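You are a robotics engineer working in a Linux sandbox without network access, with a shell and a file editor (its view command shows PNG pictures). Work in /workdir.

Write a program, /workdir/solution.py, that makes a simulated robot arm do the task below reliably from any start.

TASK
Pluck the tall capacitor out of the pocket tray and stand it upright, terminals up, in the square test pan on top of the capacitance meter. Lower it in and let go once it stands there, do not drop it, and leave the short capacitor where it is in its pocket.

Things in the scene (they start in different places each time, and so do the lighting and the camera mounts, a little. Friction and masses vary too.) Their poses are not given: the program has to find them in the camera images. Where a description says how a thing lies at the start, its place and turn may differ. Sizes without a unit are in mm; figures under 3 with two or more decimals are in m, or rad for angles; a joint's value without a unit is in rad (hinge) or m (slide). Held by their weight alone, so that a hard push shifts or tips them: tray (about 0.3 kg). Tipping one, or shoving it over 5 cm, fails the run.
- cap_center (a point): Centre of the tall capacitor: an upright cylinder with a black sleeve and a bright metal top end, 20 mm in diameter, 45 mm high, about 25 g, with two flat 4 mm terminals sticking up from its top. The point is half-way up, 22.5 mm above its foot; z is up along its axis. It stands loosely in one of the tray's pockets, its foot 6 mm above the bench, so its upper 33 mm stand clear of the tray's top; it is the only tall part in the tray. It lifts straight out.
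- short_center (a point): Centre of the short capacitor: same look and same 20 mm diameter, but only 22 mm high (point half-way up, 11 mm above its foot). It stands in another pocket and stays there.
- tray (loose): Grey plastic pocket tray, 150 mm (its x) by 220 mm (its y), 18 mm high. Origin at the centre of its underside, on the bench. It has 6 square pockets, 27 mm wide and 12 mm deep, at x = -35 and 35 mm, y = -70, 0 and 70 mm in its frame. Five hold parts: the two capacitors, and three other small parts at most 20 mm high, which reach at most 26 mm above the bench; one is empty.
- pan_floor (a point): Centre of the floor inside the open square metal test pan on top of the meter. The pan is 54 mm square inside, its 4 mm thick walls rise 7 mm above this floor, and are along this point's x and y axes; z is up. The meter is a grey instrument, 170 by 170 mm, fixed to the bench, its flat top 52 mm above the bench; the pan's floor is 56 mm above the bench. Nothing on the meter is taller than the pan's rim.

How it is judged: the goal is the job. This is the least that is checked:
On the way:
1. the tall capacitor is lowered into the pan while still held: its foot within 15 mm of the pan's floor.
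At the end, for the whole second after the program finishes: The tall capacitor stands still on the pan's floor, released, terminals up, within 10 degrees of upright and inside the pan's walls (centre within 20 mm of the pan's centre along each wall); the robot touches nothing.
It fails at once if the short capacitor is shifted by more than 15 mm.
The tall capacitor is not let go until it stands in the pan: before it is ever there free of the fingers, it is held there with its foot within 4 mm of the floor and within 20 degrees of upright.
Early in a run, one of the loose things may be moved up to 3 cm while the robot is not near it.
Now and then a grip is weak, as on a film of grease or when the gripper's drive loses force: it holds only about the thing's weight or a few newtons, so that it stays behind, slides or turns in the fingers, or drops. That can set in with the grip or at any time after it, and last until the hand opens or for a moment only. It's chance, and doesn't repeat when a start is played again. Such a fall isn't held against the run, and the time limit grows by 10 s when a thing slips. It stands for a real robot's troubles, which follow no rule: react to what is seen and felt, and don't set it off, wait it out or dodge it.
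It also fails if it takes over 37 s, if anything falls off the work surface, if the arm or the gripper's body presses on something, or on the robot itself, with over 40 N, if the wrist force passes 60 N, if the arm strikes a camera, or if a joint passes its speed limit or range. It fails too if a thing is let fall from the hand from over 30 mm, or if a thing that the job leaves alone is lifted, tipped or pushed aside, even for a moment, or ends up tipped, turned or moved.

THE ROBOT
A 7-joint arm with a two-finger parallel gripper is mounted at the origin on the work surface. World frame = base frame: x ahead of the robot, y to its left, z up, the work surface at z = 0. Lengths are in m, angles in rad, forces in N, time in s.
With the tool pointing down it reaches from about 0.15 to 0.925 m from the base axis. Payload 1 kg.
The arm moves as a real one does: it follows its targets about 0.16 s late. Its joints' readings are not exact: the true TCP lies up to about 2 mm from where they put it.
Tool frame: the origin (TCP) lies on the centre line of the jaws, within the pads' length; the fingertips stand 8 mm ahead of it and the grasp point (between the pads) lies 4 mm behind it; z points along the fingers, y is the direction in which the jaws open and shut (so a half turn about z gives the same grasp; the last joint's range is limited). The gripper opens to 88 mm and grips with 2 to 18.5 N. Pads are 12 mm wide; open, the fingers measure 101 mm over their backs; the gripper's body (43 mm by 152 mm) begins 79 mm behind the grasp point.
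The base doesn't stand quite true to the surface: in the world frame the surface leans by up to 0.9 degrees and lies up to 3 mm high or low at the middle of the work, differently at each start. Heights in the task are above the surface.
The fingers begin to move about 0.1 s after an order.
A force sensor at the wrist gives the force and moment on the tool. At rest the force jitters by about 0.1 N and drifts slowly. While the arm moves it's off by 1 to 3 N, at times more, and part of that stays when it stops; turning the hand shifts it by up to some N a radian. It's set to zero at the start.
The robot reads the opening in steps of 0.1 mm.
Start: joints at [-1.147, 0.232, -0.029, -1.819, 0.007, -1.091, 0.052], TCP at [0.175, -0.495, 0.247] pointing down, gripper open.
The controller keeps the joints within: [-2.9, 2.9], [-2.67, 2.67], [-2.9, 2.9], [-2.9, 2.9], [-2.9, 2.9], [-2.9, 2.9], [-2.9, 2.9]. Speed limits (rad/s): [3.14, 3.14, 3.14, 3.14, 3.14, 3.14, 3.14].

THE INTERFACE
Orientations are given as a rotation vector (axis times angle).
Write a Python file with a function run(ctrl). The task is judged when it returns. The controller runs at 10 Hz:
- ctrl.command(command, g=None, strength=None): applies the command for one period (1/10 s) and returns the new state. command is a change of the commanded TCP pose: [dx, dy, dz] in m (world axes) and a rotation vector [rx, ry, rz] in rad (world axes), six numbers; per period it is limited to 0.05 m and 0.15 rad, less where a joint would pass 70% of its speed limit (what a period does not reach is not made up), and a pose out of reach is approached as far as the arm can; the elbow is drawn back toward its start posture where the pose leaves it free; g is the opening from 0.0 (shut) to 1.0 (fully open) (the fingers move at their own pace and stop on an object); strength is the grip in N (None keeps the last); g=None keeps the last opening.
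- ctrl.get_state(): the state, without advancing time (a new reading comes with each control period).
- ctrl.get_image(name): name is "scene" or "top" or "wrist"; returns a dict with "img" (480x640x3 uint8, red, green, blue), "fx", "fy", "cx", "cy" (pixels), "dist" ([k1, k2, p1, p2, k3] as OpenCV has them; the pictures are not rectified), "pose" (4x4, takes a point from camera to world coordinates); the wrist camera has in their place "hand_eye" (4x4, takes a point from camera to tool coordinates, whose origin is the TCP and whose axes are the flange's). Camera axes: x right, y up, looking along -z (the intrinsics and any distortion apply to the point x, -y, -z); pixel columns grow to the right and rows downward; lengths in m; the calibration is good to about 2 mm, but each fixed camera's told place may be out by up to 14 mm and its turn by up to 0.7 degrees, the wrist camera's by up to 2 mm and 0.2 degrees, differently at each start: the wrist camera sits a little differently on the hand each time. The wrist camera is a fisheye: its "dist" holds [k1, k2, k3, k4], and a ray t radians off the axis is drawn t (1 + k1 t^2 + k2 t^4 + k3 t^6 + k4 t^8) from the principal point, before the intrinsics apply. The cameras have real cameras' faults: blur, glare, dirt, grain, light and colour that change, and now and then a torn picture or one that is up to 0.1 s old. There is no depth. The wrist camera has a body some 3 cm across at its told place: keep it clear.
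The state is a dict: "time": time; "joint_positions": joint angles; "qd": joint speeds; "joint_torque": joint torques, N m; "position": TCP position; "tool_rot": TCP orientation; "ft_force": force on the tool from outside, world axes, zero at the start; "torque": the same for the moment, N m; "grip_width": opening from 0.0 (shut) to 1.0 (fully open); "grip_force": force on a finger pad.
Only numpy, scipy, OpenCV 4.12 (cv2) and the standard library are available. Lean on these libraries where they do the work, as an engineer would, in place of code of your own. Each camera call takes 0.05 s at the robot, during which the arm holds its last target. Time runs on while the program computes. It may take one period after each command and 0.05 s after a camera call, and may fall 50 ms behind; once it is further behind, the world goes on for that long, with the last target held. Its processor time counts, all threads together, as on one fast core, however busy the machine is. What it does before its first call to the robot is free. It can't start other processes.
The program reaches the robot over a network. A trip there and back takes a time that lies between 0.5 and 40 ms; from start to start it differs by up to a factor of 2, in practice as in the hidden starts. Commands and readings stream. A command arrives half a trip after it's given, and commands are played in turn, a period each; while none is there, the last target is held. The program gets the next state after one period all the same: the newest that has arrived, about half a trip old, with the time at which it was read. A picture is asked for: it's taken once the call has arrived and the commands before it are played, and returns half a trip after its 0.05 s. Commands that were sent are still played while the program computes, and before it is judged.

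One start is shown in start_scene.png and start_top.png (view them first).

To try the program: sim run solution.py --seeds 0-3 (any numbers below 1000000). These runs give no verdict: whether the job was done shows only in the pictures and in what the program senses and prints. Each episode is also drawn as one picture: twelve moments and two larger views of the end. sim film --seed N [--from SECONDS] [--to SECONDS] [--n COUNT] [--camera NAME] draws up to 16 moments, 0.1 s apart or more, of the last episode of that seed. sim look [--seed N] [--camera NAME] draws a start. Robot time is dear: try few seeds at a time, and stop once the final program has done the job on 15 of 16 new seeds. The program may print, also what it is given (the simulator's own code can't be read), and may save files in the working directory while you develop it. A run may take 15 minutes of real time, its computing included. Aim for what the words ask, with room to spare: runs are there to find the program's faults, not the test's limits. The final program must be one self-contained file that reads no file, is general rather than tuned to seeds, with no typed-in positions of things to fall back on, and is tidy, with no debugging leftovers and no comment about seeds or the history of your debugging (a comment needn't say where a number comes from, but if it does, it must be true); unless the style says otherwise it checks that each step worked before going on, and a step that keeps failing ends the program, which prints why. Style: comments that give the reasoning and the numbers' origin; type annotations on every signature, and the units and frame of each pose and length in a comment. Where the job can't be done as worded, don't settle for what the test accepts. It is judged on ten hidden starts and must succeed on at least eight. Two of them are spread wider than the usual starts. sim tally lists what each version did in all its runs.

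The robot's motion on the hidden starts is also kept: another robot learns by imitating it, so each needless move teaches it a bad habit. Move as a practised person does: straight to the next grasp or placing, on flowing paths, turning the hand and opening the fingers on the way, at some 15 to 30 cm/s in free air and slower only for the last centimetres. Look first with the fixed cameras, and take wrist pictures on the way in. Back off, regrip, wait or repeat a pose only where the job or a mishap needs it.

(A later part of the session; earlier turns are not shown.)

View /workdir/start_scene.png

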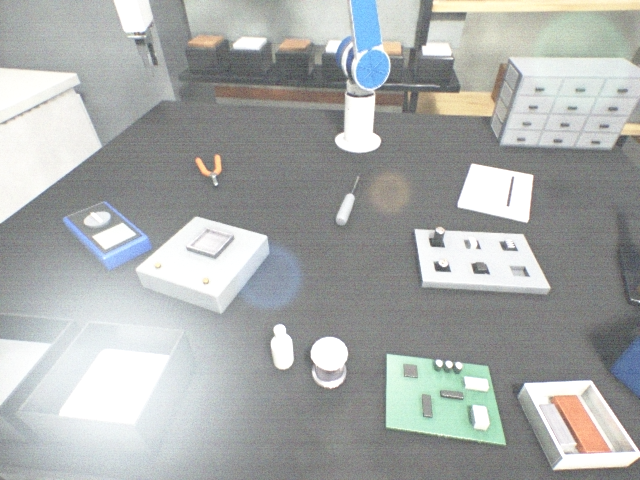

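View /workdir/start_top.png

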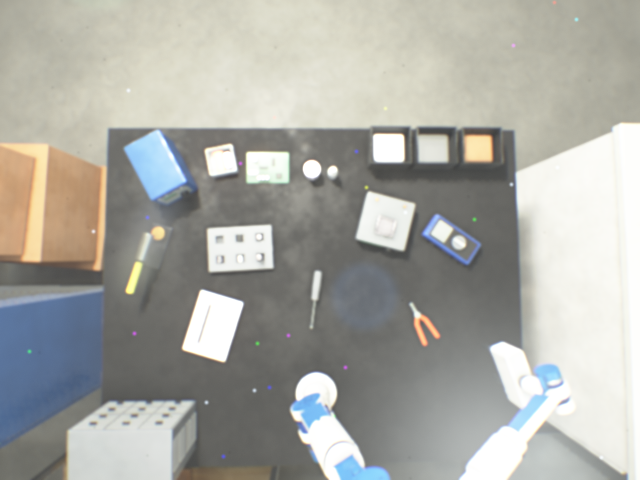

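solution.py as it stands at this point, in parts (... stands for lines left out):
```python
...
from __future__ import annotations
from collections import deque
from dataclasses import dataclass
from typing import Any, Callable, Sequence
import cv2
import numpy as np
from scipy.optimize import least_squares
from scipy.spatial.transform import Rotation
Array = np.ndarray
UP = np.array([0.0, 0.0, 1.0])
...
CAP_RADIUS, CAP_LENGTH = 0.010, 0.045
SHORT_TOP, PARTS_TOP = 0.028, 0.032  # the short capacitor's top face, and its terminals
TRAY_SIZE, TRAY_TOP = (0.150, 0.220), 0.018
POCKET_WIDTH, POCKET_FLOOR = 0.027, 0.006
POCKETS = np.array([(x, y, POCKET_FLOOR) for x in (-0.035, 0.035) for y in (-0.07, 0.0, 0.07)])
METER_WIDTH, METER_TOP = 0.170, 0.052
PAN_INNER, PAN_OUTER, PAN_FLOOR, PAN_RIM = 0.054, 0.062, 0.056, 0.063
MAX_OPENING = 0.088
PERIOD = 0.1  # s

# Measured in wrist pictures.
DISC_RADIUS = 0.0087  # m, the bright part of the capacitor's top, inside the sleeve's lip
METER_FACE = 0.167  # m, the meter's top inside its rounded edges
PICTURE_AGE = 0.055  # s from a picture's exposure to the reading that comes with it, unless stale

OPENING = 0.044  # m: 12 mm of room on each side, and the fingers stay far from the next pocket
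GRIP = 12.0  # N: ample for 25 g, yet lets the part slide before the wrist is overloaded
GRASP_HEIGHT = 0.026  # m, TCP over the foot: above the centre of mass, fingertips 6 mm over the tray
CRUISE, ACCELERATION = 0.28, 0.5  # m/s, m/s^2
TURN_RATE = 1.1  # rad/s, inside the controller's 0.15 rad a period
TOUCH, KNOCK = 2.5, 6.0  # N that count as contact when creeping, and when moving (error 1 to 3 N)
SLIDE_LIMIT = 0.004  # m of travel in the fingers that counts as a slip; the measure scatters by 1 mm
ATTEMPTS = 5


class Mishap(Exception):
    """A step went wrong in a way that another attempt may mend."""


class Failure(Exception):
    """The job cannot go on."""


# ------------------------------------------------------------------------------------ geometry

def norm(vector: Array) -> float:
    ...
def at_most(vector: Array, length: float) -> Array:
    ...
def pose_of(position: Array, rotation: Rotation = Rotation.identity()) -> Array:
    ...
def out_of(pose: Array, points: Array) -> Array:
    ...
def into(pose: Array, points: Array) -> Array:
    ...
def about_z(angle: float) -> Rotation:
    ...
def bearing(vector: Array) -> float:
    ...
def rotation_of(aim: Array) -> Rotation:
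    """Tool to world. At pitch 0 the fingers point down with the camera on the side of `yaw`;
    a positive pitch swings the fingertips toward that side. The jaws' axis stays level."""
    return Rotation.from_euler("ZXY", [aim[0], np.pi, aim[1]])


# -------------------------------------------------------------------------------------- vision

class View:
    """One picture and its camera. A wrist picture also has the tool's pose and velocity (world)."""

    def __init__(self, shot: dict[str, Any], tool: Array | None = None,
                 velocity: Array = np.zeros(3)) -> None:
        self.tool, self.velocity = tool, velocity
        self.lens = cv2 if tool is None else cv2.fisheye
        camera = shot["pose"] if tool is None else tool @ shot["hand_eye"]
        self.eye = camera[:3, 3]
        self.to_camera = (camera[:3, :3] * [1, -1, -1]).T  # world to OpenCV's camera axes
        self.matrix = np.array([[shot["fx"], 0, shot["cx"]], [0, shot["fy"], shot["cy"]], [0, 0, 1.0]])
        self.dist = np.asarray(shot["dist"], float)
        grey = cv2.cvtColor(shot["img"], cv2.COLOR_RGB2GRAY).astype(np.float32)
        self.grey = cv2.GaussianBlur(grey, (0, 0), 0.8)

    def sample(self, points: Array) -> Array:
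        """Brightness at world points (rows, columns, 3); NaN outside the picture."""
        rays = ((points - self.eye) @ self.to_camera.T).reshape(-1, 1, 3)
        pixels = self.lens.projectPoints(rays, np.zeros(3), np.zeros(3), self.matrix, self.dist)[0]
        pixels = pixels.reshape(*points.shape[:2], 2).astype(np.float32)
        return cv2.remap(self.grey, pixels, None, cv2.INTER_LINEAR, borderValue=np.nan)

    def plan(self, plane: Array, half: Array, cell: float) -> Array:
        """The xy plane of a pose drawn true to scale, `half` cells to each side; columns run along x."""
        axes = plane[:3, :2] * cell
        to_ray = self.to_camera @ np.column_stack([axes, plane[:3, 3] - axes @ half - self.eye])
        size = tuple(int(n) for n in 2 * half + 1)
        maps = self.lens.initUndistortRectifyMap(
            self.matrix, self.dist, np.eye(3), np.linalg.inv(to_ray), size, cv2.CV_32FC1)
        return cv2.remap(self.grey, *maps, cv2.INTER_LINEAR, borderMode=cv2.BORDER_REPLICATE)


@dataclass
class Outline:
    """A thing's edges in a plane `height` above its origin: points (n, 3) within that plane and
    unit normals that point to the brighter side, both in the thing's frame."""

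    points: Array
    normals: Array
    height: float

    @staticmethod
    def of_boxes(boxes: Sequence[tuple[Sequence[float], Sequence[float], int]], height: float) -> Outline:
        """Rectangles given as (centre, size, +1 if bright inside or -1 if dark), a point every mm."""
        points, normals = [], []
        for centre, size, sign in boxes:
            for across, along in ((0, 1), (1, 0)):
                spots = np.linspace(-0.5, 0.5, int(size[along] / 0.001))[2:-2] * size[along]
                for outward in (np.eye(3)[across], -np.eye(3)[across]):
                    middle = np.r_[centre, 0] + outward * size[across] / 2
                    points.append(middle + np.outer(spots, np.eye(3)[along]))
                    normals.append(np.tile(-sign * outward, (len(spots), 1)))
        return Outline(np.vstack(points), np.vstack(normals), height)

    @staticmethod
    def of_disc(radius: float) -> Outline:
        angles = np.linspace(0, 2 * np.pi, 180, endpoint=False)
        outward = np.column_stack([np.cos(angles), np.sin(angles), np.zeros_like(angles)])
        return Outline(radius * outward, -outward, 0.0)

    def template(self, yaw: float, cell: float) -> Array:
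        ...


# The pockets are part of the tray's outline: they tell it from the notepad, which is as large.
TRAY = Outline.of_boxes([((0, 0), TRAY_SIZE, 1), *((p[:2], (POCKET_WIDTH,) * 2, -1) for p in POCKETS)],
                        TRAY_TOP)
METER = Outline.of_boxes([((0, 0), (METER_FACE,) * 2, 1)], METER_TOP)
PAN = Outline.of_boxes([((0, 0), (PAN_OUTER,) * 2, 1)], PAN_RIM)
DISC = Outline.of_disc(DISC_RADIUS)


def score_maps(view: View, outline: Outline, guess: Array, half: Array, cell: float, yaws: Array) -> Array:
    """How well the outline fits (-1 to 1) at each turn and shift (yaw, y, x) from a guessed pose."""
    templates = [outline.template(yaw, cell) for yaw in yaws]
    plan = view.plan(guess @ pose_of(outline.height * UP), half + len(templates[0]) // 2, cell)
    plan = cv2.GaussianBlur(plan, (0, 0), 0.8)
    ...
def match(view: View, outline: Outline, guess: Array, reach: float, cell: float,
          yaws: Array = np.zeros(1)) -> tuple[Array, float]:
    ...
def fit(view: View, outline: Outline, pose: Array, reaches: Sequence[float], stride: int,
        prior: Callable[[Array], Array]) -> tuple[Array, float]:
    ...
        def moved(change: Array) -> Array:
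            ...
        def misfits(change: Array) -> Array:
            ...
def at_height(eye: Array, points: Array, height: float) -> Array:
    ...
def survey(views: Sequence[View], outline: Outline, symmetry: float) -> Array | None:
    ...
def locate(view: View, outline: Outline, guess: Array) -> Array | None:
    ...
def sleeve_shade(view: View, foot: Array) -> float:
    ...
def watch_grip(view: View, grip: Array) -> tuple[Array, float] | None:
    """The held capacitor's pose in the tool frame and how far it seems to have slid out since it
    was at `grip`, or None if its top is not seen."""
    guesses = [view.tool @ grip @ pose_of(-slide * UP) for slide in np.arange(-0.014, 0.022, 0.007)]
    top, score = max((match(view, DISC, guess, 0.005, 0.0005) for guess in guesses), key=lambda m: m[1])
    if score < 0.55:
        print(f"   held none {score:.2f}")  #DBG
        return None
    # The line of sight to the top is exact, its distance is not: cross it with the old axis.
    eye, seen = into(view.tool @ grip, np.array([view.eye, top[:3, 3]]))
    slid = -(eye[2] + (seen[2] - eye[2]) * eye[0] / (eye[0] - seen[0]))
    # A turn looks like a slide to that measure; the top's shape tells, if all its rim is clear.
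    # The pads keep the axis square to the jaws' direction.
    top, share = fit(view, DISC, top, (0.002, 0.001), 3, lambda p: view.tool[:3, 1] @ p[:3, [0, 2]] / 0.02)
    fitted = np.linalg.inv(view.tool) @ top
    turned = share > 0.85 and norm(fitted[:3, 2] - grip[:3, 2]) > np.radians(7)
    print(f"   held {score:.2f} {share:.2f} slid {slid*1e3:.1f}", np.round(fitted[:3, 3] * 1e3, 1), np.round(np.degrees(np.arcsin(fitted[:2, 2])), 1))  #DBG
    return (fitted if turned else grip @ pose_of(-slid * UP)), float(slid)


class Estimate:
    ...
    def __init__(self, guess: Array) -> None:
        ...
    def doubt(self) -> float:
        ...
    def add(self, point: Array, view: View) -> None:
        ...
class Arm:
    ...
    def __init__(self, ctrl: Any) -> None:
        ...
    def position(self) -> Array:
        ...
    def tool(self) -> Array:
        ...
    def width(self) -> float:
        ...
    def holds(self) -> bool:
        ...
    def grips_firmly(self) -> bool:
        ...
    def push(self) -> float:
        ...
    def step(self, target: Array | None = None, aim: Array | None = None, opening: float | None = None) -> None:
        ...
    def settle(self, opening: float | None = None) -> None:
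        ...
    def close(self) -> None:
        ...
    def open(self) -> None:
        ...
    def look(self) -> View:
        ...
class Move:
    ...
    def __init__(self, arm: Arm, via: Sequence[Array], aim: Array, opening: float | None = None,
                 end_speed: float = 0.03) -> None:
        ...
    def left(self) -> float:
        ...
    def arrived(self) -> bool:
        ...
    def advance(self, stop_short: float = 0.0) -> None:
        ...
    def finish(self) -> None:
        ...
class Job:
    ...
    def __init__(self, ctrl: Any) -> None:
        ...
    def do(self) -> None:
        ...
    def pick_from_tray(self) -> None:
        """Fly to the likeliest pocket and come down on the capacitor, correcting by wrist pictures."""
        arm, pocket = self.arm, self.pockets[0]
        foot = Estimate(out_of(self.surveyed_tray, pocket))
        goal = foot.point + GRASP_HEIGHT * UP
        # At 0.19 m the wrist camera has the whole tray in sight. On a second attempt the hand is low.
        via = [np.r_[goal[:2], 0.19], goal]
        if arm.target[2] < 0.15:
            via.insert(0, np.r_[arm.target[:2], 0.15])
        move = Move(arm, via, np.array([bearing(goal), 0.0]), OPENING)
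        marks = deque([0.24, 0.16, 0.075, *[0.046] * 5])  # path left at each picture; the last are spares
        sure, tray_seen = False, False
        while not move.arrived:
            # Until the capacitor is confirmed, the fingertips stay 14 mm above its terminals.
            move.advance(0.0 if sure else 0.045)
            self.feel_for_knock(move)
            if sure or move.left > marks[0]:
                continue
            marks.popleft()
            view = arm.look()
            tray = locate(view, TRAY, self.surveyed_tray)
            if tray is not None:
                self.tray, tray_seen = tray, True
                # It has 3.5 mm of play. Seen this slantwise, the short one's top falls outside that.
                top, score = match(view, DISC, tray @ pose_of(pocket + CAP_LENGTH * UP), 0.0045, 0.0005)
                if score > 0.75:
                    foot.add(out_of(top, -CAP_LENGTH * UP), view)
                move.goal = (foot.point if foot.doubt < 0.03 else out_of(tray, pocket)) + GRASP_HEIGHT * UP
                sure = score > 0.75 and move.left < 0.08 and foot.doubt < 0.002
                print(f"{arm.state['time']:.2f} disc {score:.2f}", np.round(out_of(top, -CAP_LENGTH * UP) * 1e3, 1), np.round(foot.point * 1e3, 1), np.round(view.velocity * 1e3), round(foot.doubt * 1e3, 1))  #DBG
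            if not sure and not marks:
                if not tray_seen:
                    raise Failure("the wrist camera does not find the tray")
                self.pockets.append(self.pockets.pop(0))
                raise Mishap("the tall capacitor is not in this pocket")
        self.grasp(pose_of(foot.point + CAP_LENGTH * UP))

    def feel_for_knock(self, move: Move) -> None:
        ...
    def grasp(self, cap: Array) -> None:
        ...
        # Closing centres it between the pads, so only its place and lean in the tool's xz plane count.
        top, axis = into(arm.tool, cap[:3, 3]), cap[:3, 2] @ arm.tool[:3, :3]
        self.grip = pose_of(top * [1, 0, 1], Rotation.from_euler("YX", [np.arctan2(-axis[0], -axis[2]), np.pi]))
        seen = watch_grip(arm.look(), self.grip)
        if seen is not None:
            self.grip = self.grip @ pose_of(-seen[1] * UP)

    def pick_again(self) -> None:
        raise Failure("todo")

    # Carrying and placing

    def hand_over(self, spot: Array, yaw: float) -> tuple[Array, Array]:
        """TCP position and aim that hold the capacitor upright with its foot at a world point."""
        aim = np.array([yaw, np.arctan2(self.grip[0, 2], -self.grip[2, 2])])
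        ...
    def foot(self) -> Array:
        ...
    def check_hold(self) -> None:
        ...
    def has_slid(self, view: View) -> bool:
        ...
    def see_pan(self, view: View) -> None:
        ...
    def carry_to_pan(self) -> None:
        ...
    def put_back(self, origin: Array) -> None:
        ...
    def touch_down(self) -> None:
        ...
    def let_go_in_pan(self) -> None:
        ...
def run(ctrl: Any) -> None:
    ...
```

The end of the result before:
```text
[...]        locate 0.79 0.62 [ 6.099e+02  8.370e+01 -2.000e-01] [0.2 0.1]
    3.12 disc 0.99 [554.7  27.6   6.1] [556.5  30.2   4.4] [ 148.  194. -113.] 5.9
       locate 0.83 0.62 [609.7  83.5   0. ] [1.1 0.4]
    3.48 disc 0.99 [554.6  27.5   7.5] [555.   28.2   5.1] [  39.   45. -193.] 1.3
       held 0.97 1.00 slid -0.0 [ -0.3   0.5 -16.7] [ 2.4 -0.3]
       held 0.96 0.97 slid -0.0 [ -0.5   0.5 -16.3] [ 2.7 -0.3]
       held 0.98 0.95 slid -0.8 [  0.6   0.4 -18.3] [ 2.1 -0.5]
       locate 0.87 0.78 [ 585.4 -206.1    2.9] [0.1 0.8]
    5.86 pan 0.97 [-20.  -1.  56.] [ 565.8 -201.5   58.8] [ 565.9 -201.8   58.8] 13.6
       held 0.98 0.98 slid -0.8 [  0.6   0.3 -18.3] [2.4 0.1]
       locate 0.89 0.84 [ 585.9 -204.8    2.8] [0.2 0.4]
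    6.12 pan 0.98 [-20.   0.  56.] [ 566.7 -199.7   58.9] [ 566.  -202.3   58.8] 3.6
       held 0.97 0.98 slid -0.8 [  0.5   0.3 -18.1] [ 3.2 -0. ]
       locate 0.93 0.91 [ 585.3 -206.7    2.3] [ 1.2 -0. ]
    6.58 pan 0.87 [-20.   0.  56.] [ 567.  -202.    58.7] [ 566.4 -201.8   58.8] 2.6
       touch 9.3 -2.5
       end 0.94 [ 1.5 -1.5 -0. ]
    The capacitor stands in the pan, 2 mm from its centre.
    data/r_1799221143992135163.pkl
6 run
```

```bash
cd /workdir; python3 - <<'E'
import pickle,cv2,numpy as np,glob
F=['data/r_1799221122071596534.pkl','data/r_1799221123528301841.pkl','data/r_1799220620194539423.pkl','data/r_1799220687631190097.pkl']
t=[]
for f,ks in zip(F,((5,6,7),(5,6,7),(7,11,13),(7,))):
    I=[e[2]['img'] for e in pickle.load(open(f,'rb')) if e[0]=='img']
    for k in ks: t.append(cv2.resize(I[k][265:405,260:400],(350,350),interpolation=cv2.INTER_CUBIC))
I=[e[2]['img'] for e in pickle.load(open('data/r_1799221143992135163.pkl','rb')) if e[0]=='img']
t.append(cv2.resize(I[0][150:350,270:470],(350,350),interpolation=cv2.INTER_CUBIC)); t.append(cv2.resize(I[3],(350,350)))
cv2.imwrite('pics/m.png',np.vstack([np.hstack(t[k:k+4]) for k in(0,4,8)])[:,:,::-1])
E
```

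View /workdir/pics/m.png

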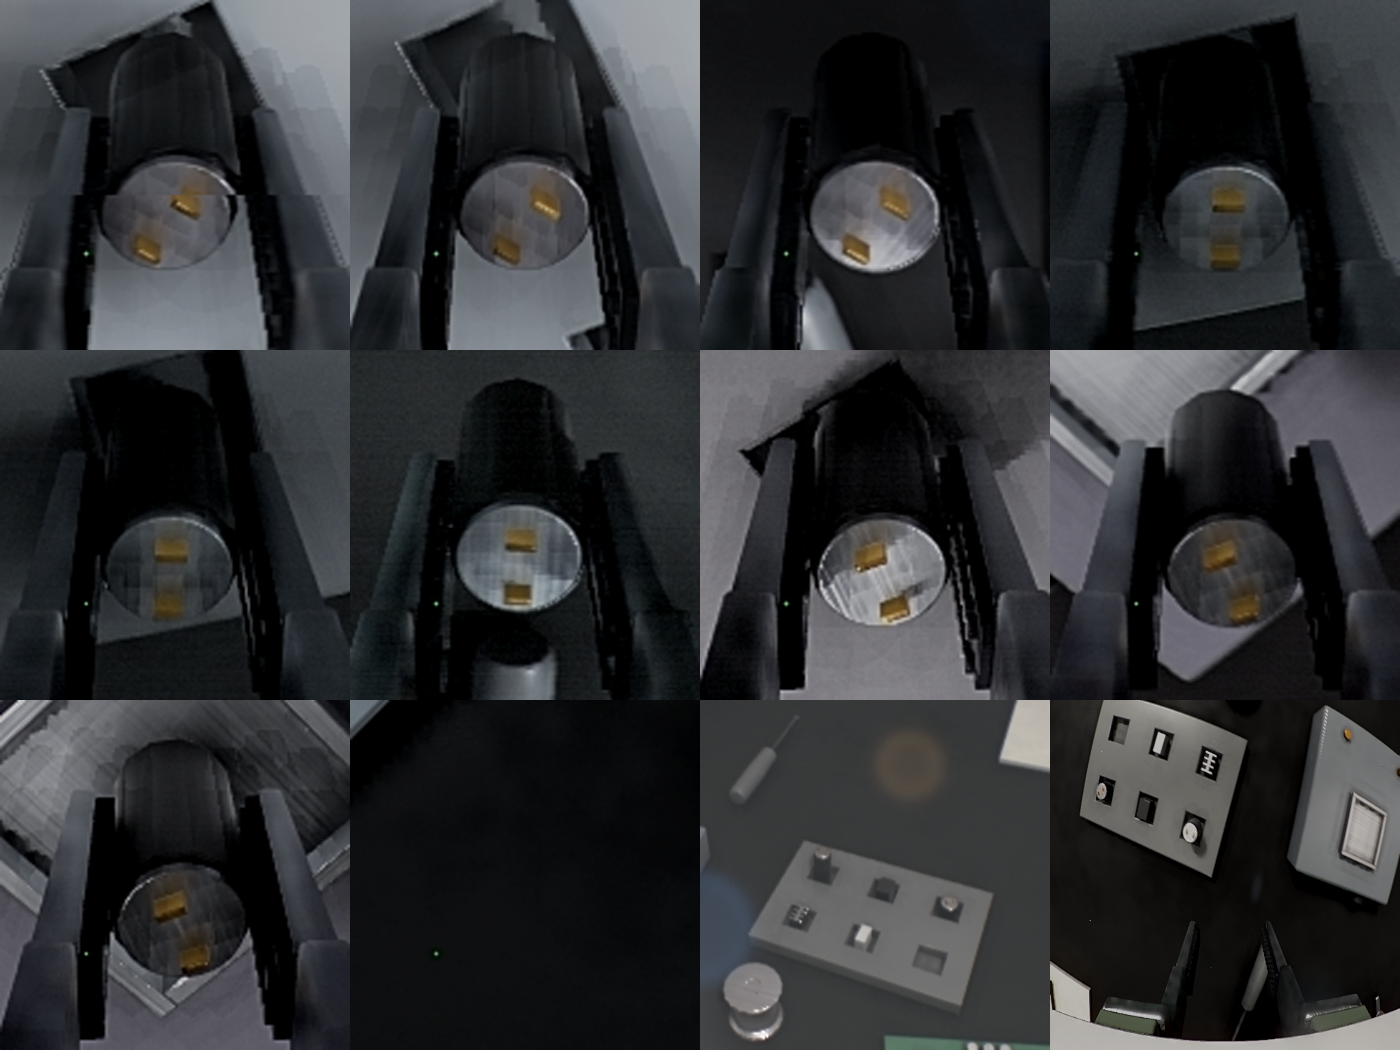

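```bash
cd /workdir; cat > dev/common.py <<'E'
import sys,pickle,glob,io,contextlib; sys.path.insert(0,'.')
from solution import *
np.set_printoptions(precision=2,suppress=True,linewidth=200)
def quiet(): return contextlib.redirect_stdout(io.StringIO())
def load(f):
    L=pickle.load(open(f,'rb'))
    if isinstance(L,dict): return [View(L['scene']),View(L['top'])],[]
    I=[e for e in L if e[0]=='img']; W=[]
    for e in I:
        if e[1]=='wrist':
            s=e[3]; v=View(e[2],pose_of(s['position'],Rotation.from_rotvec(s['tool_rot']))); v.state=s; v.rgb=e[2]['img']; W.append(v)
    return [View(e[2]) for e in I if e[1]!='wrist'],W
E
cat > dev/t3.py <<'E'
from common import *
ims=[]
for f in sorted(glob.glob('data/*.pkl')):
    F,W=load(f)
    with quiet(): tr=survey(F[:2],TRAY,np.pi)
    sc=F[0]; seen,_=match(sc,TRAY,tr,.03,.002,np.radians(np.arange(-4,5)))
    A=[];B=[];C=[]
    for p in POCKETS:
        foot=out_of(seen,p); t=(sc.eye-foot)*[1,1,0];t/=norm(t);s=np.cross(UP,t)
        A.append(sleeve_shade(sc,foot))
        def S(asides,hs,fw): return sc.sample(np.array([[foot+fw*t+a*s+h*UP for a in asides] for h in hs]))
        hs=np.linspace(.034,.044,6)
        mid=S((-.007,-.004,0,.004,.007),hs,.008).mean(); fl=S((-.021,.021),hs,.008).mean(0).max()
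        B.append(mid/fl)
        mid=S((-.007,.007),np.linspace(.036,.044,5),.005).mean(); C.append(mid/fl)
    A,B,C=map(np.array,(A,B,C))
    print(f[-12:],A.argmin(),B.argmin(),C.argmin(),np.sort(A)[:3].round(),np.sort(B)[:3],np.sort(C)[:3])
E
python3 dev/t3.py
```

```text
51670531.pkl 3 3 3 [ 48. 141. 154.] [0.4  0.86 0.88] [0.57 0.96 0.96]
73184528.pkl 1 1 1 [ 55. 141. 207.] [0.35 0.83 0.97] [0.48 0.95 0.97]
39155482.pkl 1 1 1 [ 57. 147. 177.] [0.67 0.91 0.95] [0.88 0.99 0.99]
43903851.pkl 0 0 0 [ 56. 220. 226.] [0.55 0.93 0.96] [0.72 0.95 0.98]
60019472.pkl 2 2 2 [ 36. 100. 105.] [0.5  0.86 0.91] [0.72 0.91 0.92]
19462880.pkl 2 2 2 [ 47. 135. 172.] [0.62 0.9  0.94] [0.81 0.97 0.97]
23722361.pkl 3 3 3 [ 48. 100. 121.] [0.48 0.91 0.95] [0.54 0.96 0.97]
94539423.pkl 4 4 4 [ 53. 111. 164.] [0.55 0.82 0.95] [0.75 0.96 0.96]
22579046.pkl 0 0 0 [ 50. 131. 149.] [0.41 0.8  0.85] [0.59 0.95 0.95]
97165475.pkl 2 2 2 [ 68. 134. 154.] [0.42 0.83 0.87] [0.54 0.96 0.97]
08683735.pkl 1 3 3 [ 52.  92. 113.] [0.63 0.69 0.83] [0.79 0.8  0.95]
85590353.pkl 3 3 3 [ 73. 135. 147.] [0.58 0.82 0.91] [0.79 0.96 0.97]
31190097.pkl 1 1 1 [ 43. 143. 144.] [0.38 0.65 0.88] [0.56 0.85 0.94]
59356529.pkl 0 0 0 [ 50. 128. 157.] [0.82 0.91 0.95] [0.9  0.97 0.98]
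71596534.pkl 4 4 4 [ 84. 181. 187.] [0.56 0.96 0.97] [0.67 0.93 0.94]
10903068.pkl 1 1 0 [ 65. 153. 153.] [0.6  0.83 0.91] [0.7  0.75 0.77]
51819687.pkl 3 3 3 [ 77. 205. 212.] [0.54 0.85 0.93] [0.74 0.96 0.99]
28301841.pkl 1 1 1 [ 68. 129. 176.] [0.59 0.81 0.91] [0.83 0.96 0.98]
92135163.pkl 0 0 0 [59. 63. 91.] [0.69 0.72 0.76] [0.83 0.88 0.91]
67664409.pkl 3 3 3 [ 20. 135. 148.] [0.33 0.97 0.98] [0.5  0.97 0.99]
```

```bash
cd /workdir; python3 - <<'E'
s=open('solution.py').read()
def rep(a,b,n=1):
    global s
    assert s.count(a)>=1,a
    s=s.replace(a,b)
rep("DISC_RADIUS = 0.0087","DISC_RADIUS = 0.0085")
rep('''    def of_disc(radius: float) -> Outline:
        angles = np.linspace(0, 2 * np.pi, 180, endpoint=False)
''','''    def of_arc(radius: float, span: float) -> Outline:
        """The rim of a bright disc, over an angle `span` centred on the x axis."""
        angles = np.linspace(-span / 2, span / 2, 180)
''')
rep('''DISC = Outline.of_disc(DISC_RADIUS)
''','''DISC = Outline.of_arc(DISC_RADIUS, 2 * np.pi)
# In the hand's shadow the top may be darker than what lies behind it, but never than the sleeve.
NEAR_RIM = Outline.of_arc(DISC_RADIUS, 1.2 * np.pi)
''')
rep('''match(view, DISC, guess, 0.005, 0.0005) for guess in guesses), key=lambda m: m[1])
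    if score < 0.55:''','''match(view, NEAR_RIM, guess, 0.005, 0.0005) for guess in guesses), key=lambda m: m[1])
    if score < 0.7:''')
rep('''    # The line of sight to the top is exact, its distance is not: cross it with the old axis.
    eye, seen = into(view.tool @ grip, np.array([view.eye, top[:3, 3]]))
    slid = -(eye[2] + (seen[2] - eye[2]) * eye[0] / (eye[0] - seen[0]))
''','''    # The line of sight to the rim is exact, its distance is not: cross it with the rim's old track.
    eye, rim = into(view.tool @ grip, np.array([view.eye, out_of(top, np.array([DISC_RADIUS, 0, 0]))]))
    slid = -(eye[2] + (rim[2] - eye[2]) * (eye[0] - DISC_RADIUS) / (eye[0] - rim[0]))
''')
rep('''                top, score = match(view, DISC, tray @ pose_of(pocket + CAP_LENGTH * UP), 0.0045, 0.0005)
''','''                (top, score), (_, rival) = (match(view, DISC, tray @ pose_of(p + CAP_LENGTH * UP), 0.0045, 0.0005)
                                            for p in self.pockets[:2])
                if score < 0.45 and rival > 0.9:  # a black part can pass for the sleeve, but has no such top
                    self.pockets[:2] = self.pockets[1::-1]
                    raise Mishap("the capacitor seems to be in another pocket")
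''')
rep("                self.pockets.append(self.pockets.pop(0))\n","                self.pockets.append(self.pockets.pop(0))\n")
rep('''    def pick_again(self) -> None:
        raise Failure("todo")
''','''    # Finding it again after a slip

    def pick_again(self) -> None:
        """Pick the capacitor up from wherever it was left or fell."""
        arm = self.arm
        arm.settle(OPENING)
        cap = self.look_below(self.last_seen)
        if cap is None:
            cap = self.search()
            goal, aim = self.choose_grasp(cap)
            Move(arm, [np.r_[goal[:2], arm.target[2]], goal + 0.055 * UP], aim).finish()
            arm.settle()
            cap = self.look_below(cap[:3, 3])
            if cap is None:
                raise Mishap("the capacitor is not where it seemed to be")
        move = Move(arm, [self.grasp_point(cap)], arm.aim)
        while not move.arrived:
            move.advance()
            self.feel_for_knock(move)
        self.grasp(cap)

    def support(self, points: Array) -> Array:
        """Height over the bench of what a capacitor stands on at world points (..., 3)."""
        on_tray, on_meter = into(self.tray, points)[..., :2], into(self.meter, points)[..., :2]
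        in_pocket = np.abs(on_tray[..., None, :] - POCKETS[:, :2]).max(axis=-1).min(axis=-1) < POCKET_WIDTH / 2
        return np.select([in_pocket, (np.abs(on_tray) < np.array(TRAY_SIZE) / 2).all(axis=-1),
                          np.abs(on_meter - self.pan[:2]).max(axis=-1) < PAN_INNER / 2,
                          np.abs(on_meter).max(axis=-1) < METER_WIDTH / 2],
                         [POCKET_FLOOR, TRAY_TOP, PAN_FLOOR, METER_TOP], 0.0)

    def bench_under(self, point: Array) -> Array:
        """The world point on the leaning bench under another, from the tray's and the meter's heights."""
        tray, meter = self.tray[:3, 3], self.meter[:3, 3]
        share = np.clip((point - tray) @ (meter - tray) / norm(meter - tray) ** 2, 0, 1) if self.pan_score else 0
        return np.r_[point[:2], tray[2] + share * (meter[2] - tray[2])]

    def find_standing(self, view: View, outline: Outline, near: Array, reach: float) -> Array | None:
        """Pose of the tall capacitor if it stands, on any level, within `reach` of a world point."""
        cell = 0.001
        half = np.full(2, round(reach / cell))
        bench = pose_of(self.bench_under(near), about_z(bearing(view.eye - near)))
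        columns, rows = np.meshgrid(*(np.arange(-n, n + 1) * cell for n in half))
        spots = out_of(bench, np.dstack([columns, rows, np.zeros_like(rows)]))
        levels, others = self.support(spots), out_of(self.tray, np.array(self.pockets[1:]))
        best, best_score = None, 0.78
        for level in np.unique(levels):
            lift = (level + CAP_LENGTH) * UP
            scores = score_maps(view, outline, bench @ pose_of(lift), half, cell, np.zeros(1))[0]
            for row, column in np.argwhere((levels == level) & (scores > best_score)):
                top = spots[row, column] + lift
                # The short capacitor's top lies on a line of sight to another pocket; the bottle
                # has a round top too, but no black under it.
                behind = at_height(view.eye, top, self.tray[2, 3] + SHORT_TOP)
                if (scores[row, column] > best_score and np.linalg.norm((others - behind)[:, :2], axis=1).min() > 0.009):
                    best, best_score = pose_of(top), scores[row, column]
        print(f"   standing {best_score:.2f}", None if best is None else np.round(best[:3, 3] * 1e3, 1))  #DBG
        return best

    def look_below(self, near: Array) -> Array | None:
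        """Pose of the capacitor if it stands right under the hand, near a world point."""
        if norm((near - self.arm.position)[:2]) > 0.03:
            return None
        for _ in range(2):
            cap = self.find_standing(self.arm.look(), NEAR_RIM, near, 0.015)
            if cap is not None:
                return cap
        return None

    def search(self) -> Array:
        """Look down on the place of the fall from 0.19 m, and return the capacitor's pose."""
        arm = self.arm
        aim = np.array([bearing(self.last_seen), 0.0])
        # The part of the picture that the fingers leave free is centred 4 cm out from the TCP.
        over = np.r_[self.last_seen[:2], 0.19] - rotation_of(aim).apply([0.04, 0, 0])
        Move(arm, [np.r_[arm.target[:2], max(arm.target[2], 0.15)], over], aim, OPENING, end_speed=0.08).finish()
        arm.settle()
        for _ in range(2):
            view = arm.look()
            self.see_pan(view)
            cap = self.find_standing(view, DISC, self.last_seen, 0.13)
            if cap is not None:
                return cap
        self.ctrl.get_image("scene")
        raise Failure("the capacitor is not found")

    def grasp_point(self, cap: Array) -> Array:
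        return out_of(cap, (GRASP_HEIGHT - CAP_LENGTH) * UP)

    def clearance(self, position: Array, aim: Array) -> float:
        """Least distance of the open hand, its TCP at a world position, from the meter's and the tray's sides."""
        hand = out_of(pose_of(position, rotation_of(aim)), HAND)
        boxes = [(self.meter, [METER_WIDTH / 2] * 2, METER_TOP), (self.tray, np.array(TRAY_SIZE) / 2, TRAY_TOP),
                 *((self.tray @ pose_of(p * [1, 1, 0]), [POCKET_WIDTH / 2] * 2, PARTS_TOP) for p in self.pockets[1:])]
        gaps = []
        for pose, half, top in boxes:
            local = into(pose, hand)
            gaps.append(np.c_[np.abs(local[:, :2]) - half, local[:, 2] - top].max(axis=1).min())
        return float(min(gaps))

    def choose_grasp(self, cap: Array) -> tuple[Array, Array]:
        """TCP position and aim: the least turn that leaves the open fingers 6 mm of room, or else most."""
        goal = self.grasp_point(cap)
        aims = [np.array([bearing(goal) + turn, 0.0]) for turn in sorted(np.radians(np.arange(-90, 91, 5)), key=abs)]
        return goal, max(aims, key=lambda aim: min(self.clearance(goal, aim), 0.006))
''')
rep('''OPENING = 0.044 ''','''OPENING = 0.044 ''')
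rep('''ATTEMPTS = 5
''','''ATTEMPTS = 5

# Corners of the open hand in the tool frame: fingertips, fingers, body, then the camera's underside.
HAND = np.array([(x * sx, y * sy, z) for sx in (-1, 1) for sy in (-1, 1) for x, y, z in
                 [(0.006, 0.022, 0.008), (0.006, 0.029, 0.008), (0.008, 0.022, -0.025), (0.008, 0.033, -0.025),
                  (0.0215, 0.0, -0.083), (0.0215, 0.076, -0.083)]] + [(0.095, 0.0, -0.12)])
''')
open('solution.py','w').write(s)
E
cat > dev/drop_tail.py <<'E'

_Base=_Rec
class _Rec(_Base):
    "opens the hand for a moment at a place in the carry"
    def __init__(s,c): super().__init__(c); s.t0=None; s.n=0; s.g=None; s.delay=None
    def command(s,cmd,g=None,strength=None):
        st=s.c.get_state()
        if g is not None: s.g=g
        if s.t0 is None and st['grip_force']>6:
            s.t0=st['time']; s.delay=DROP[0]+(DROP[1]-DROP[0])*((st['position'][0]*1e4*7.3)%1); print('inject at',round(s.t0+s.delay,2))
        if s.t0 is not None and st['time']>s.t0+s.delay and s.n<2:
            s.n+=1; return super().command(cmd,0.25,strength)
        return super().command(cmd,s.g,strength)
E
(cat solution.py dev/rec_tail.py dev/drop_tail.py; echo "DROP=(0.6,1.5)") > dev/run.py; sim run dev/run.py --seeds 22-29 | grep -v -e drawn -e locate -e survey -e " disc" -e held
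```

```text
seed 22: ran (8.8 s, 0.56 s of it while the program computed)
  peaks (forces smoothed over 0.04 s; joint_speed as a share of its limit): {'wrist_N': 0.76, 'joint_speed': 0.12}
  printed:
       shades [57, 108, 154, 172, 190, 250]
    inject at 5.23
    5.7 s: the capacitor slipped out of the fingers
       standing 0.78 None
       standing 0.78 None
    Stopped: the capacitor is not found.
    data/r_1799221344815229045.pkl
seed 23: ran (23.48 s, 0.75 s of it while the program computed)
  peaks (forces smoothed over 0.04 s; joint_speed as a share of its limit): {'wrist_N': 0.79, 'joint_speed': 0.15}
  printed:
       shades [65, 111, 158, 199, 233, 253]
    inject at 5.98
    6.4 s: the capacitor slipped out of the fingers
       standing 0.89 [541.1 165.3  66.6]
       standing 0.78 None
       standing 0.78 None
    10.2 s: the capacitor is not where it seemed to be
    11.92 pan 0.95 [-21.  -3.  56.] [ 502.3 -193.    58.4] [ 502.3 -193.    58.4] 1.0
       standing 0.89 [541.6 164.6  66.3]
       standing 0.78 None
       standing 0.78 None
    14.1 s: the capacitor is not where it seemed to be
    15.99 pan 0.95 [-22.  -4.  56.] [ 501.2 -194.3   57.3] [ 501.7 -193.6   57.8] 0.7
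       standing 0.88 [541.  165.2  66. ]
       standing 0.78 None
       standing 0.78 None
    18.2 s: the capacitor is not where it seemed to be
       standing 0.87 [541.3 165.   66. ]
       standing 0.78 None
       standing 0.78 None
    22.2 s: the capacitor is not where it seemed to be
    Stopped: 5 attempts went wrong.
    data/r_1799221365217629652.pkl
seed 24: ran (13.96 s, 0.42 s of it while the program computed)
  peaks (forces smoothed over 0.04 s; joint_speed as a share of its limit): {'wrist_N': 0.75, 'joint_speed': 0.13}
  printed:
       shades [66, 169, 178, 188, 210, 253]
    3.4 s: the tall capacitor is not in this pocket
    5.6 s: the tall capacitor is not in this pocket
    7.9 s: the tall capacitor is not in this pocket
    10.3 s: the tall capacitor is not in this pocket
    12.6 s: the tall capacitor is not in this pocket
    Stopped: 5 attempts went wrong.
    data/r_1799221362639372121.pkl
seed 25: ran (10.25 s, 0.6 s of it while the program computed)
  peaks (forces smoothed over 0.04 s; joint_speed as a share of its limit): {'wrist_N': 0.65, 'joint_speed': 0.18}
  printed:
       shades [51, 93, 122, 123, 196, 199]
    inject at 6.61
    6.97 pan 0.88 [-20.   1.  56.] [ 414.9 -167.2   58.7] [ 414.9 -167.3   58.7] 13.4
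    7.1 s: the capacitor slipped out of the fingers
    8.63 pan 0.99 [-20.   1.  56.] [ 413.7 -169.4   57.6] [ 414.3 -169.4   58.2] 1.0
       standing 0.78 None
    8.79 pan 0.99 [-20.   1.  56.] [ 413.9 -169.4   57.7] [ 414.2 -169.4   58. ] 0.7
       standing 0.78 None
    Stopped: the capacitor is not found.
    data/r_1799221347952080118.pkl
seed 26: ran (9.67 s, 0.52 s of it while the program computed)
  peaks (forces smoothed over 0.04 s; joint_speed as a share of its limit): {'wrist_N': 0.68, 'joint_speed': 0.14}
  printed:
       shades [76, 149, 243, 247, 254, 255]
    inject at 5.98
    6.29 pan 0.95 [-20.  -1.  56.] [ 602.6 -191.9   53.7] [ 602.5 -191.5   53.7] 13.5
    6.5 s: the capacitor slipped out of the fingers
    8.06 pan 0.96 [-20.  -1.  56.] [ 602.3 -190.7   53.8] [ 602.3 -190.7   53.8] 1.0
       standing 0.78 None
    8.22 pan 0.97 [-19.  -1.  56.] [ 602.8 -190.9   52.7] [ 602.5 -190.8   53.4] 0.7
       standing 0.78 None
    Stopped: the capacitor is not found.
    data/r_1799221366334221640.pkl
seed 27: ran (18.06 s, 0.6 s of it while the program computed)
  peaks (forces smoothed over 0.04 s; joint_speed as a share of its limit): {'wrist_N': 1.02, 'joint_speed': 0.13}
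  printed:
       shades [119, 251, 254, 255, 255, 255]
    inject at 4.88
    5.3 s: the capacitor slipped out of the fingers
       standing 0.80 [ 537.7 -167.1   62. ]
       standing 0.78 None
       standing 0.78 None
    9.0 s: the capacitor is not where it seemed to be
       standing 0.80 [ 538.3 -167.6   62. ]
       standing 0.81 [ 546.1 -185.2   62. ]
    14.4 s: the fingers did not close on the capacitor
       standing 0.84 [ 553.7 -191.4   62. ]
    15.7 s: the fingers did not close on the capacitor
       standing 0.83 [ 555.4 -192.9   62. ]
    16.8 s: the fingers did not close on the capacitor
    Stopped: 5 attempts went wrong.
    data/r_1799221377960445091.pkl
seed 28: ran (18.71 s, 0.48 s of it while the program computed)
  peaks (forces smoothed over 0.04 s; joint_speed as a share of its limit): {'wrist_N': 11.96, 'joint_speed': 0.29}
  printed:
       shades [67, 93, 175, 198, 201, 252]
    inject at 6.2
    6.6 s: the capacitor slipped out of the fingers
       standing 0.99 [446.5 282.1  62.4]
       standing 0.99 [445.5 282.4  62.4]
    14.58 pan 0.99 [-20.   1.  56.] [ 511.6 -205.2   56.6] [ 511.5 -204.6   56.7] 9.8
    14.94 pan 0.94 [-20.   1.  56.] [ 511.7 -204.1   56.4] [ 511.6 -204.6   56.5] 3.2
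       touch 12.7 -1.4
       end 0.91 [ 3.  -1.5  0. ]
    The capacitor stands in the pan, 3 mm from its centre.
    data/r_1799221393575212376.pkl
seed 29: ran (17.12 s, 0.44 s of it while the program computed)
  peaks (forces smoothed over 0.04 s; joint_speed as a share of its limit): {'wrist_N': 0.76, 'joint_speed': 0.28}
  printed:
       shades [102, 177, 181, 212, 223, 253]
    inject at 5.69
    6.1 s: the capacitor slipped out of the fingers
       standing 0.80 [454.5 127.   48.5]
       standing 0.90 [453.  143.3  48.5]
    12.2 s: the fingers did not close on the capacitor
       standing 0.93 [460.4 155.2  60.5]
    13.7 s: the fingers did not close on the capacitor
       standing 0.93 [461.5 156.9  60.5]
    14.8 s: the fingers did not close on the capacitor
       standing 0.91 [462.  157.7  60.5]
    15.8 s: the fingers did not close on the capacitor
    Stopped: 5 attempts went wrong.
    data/r_1799221392901484479.pkl
8 run
```

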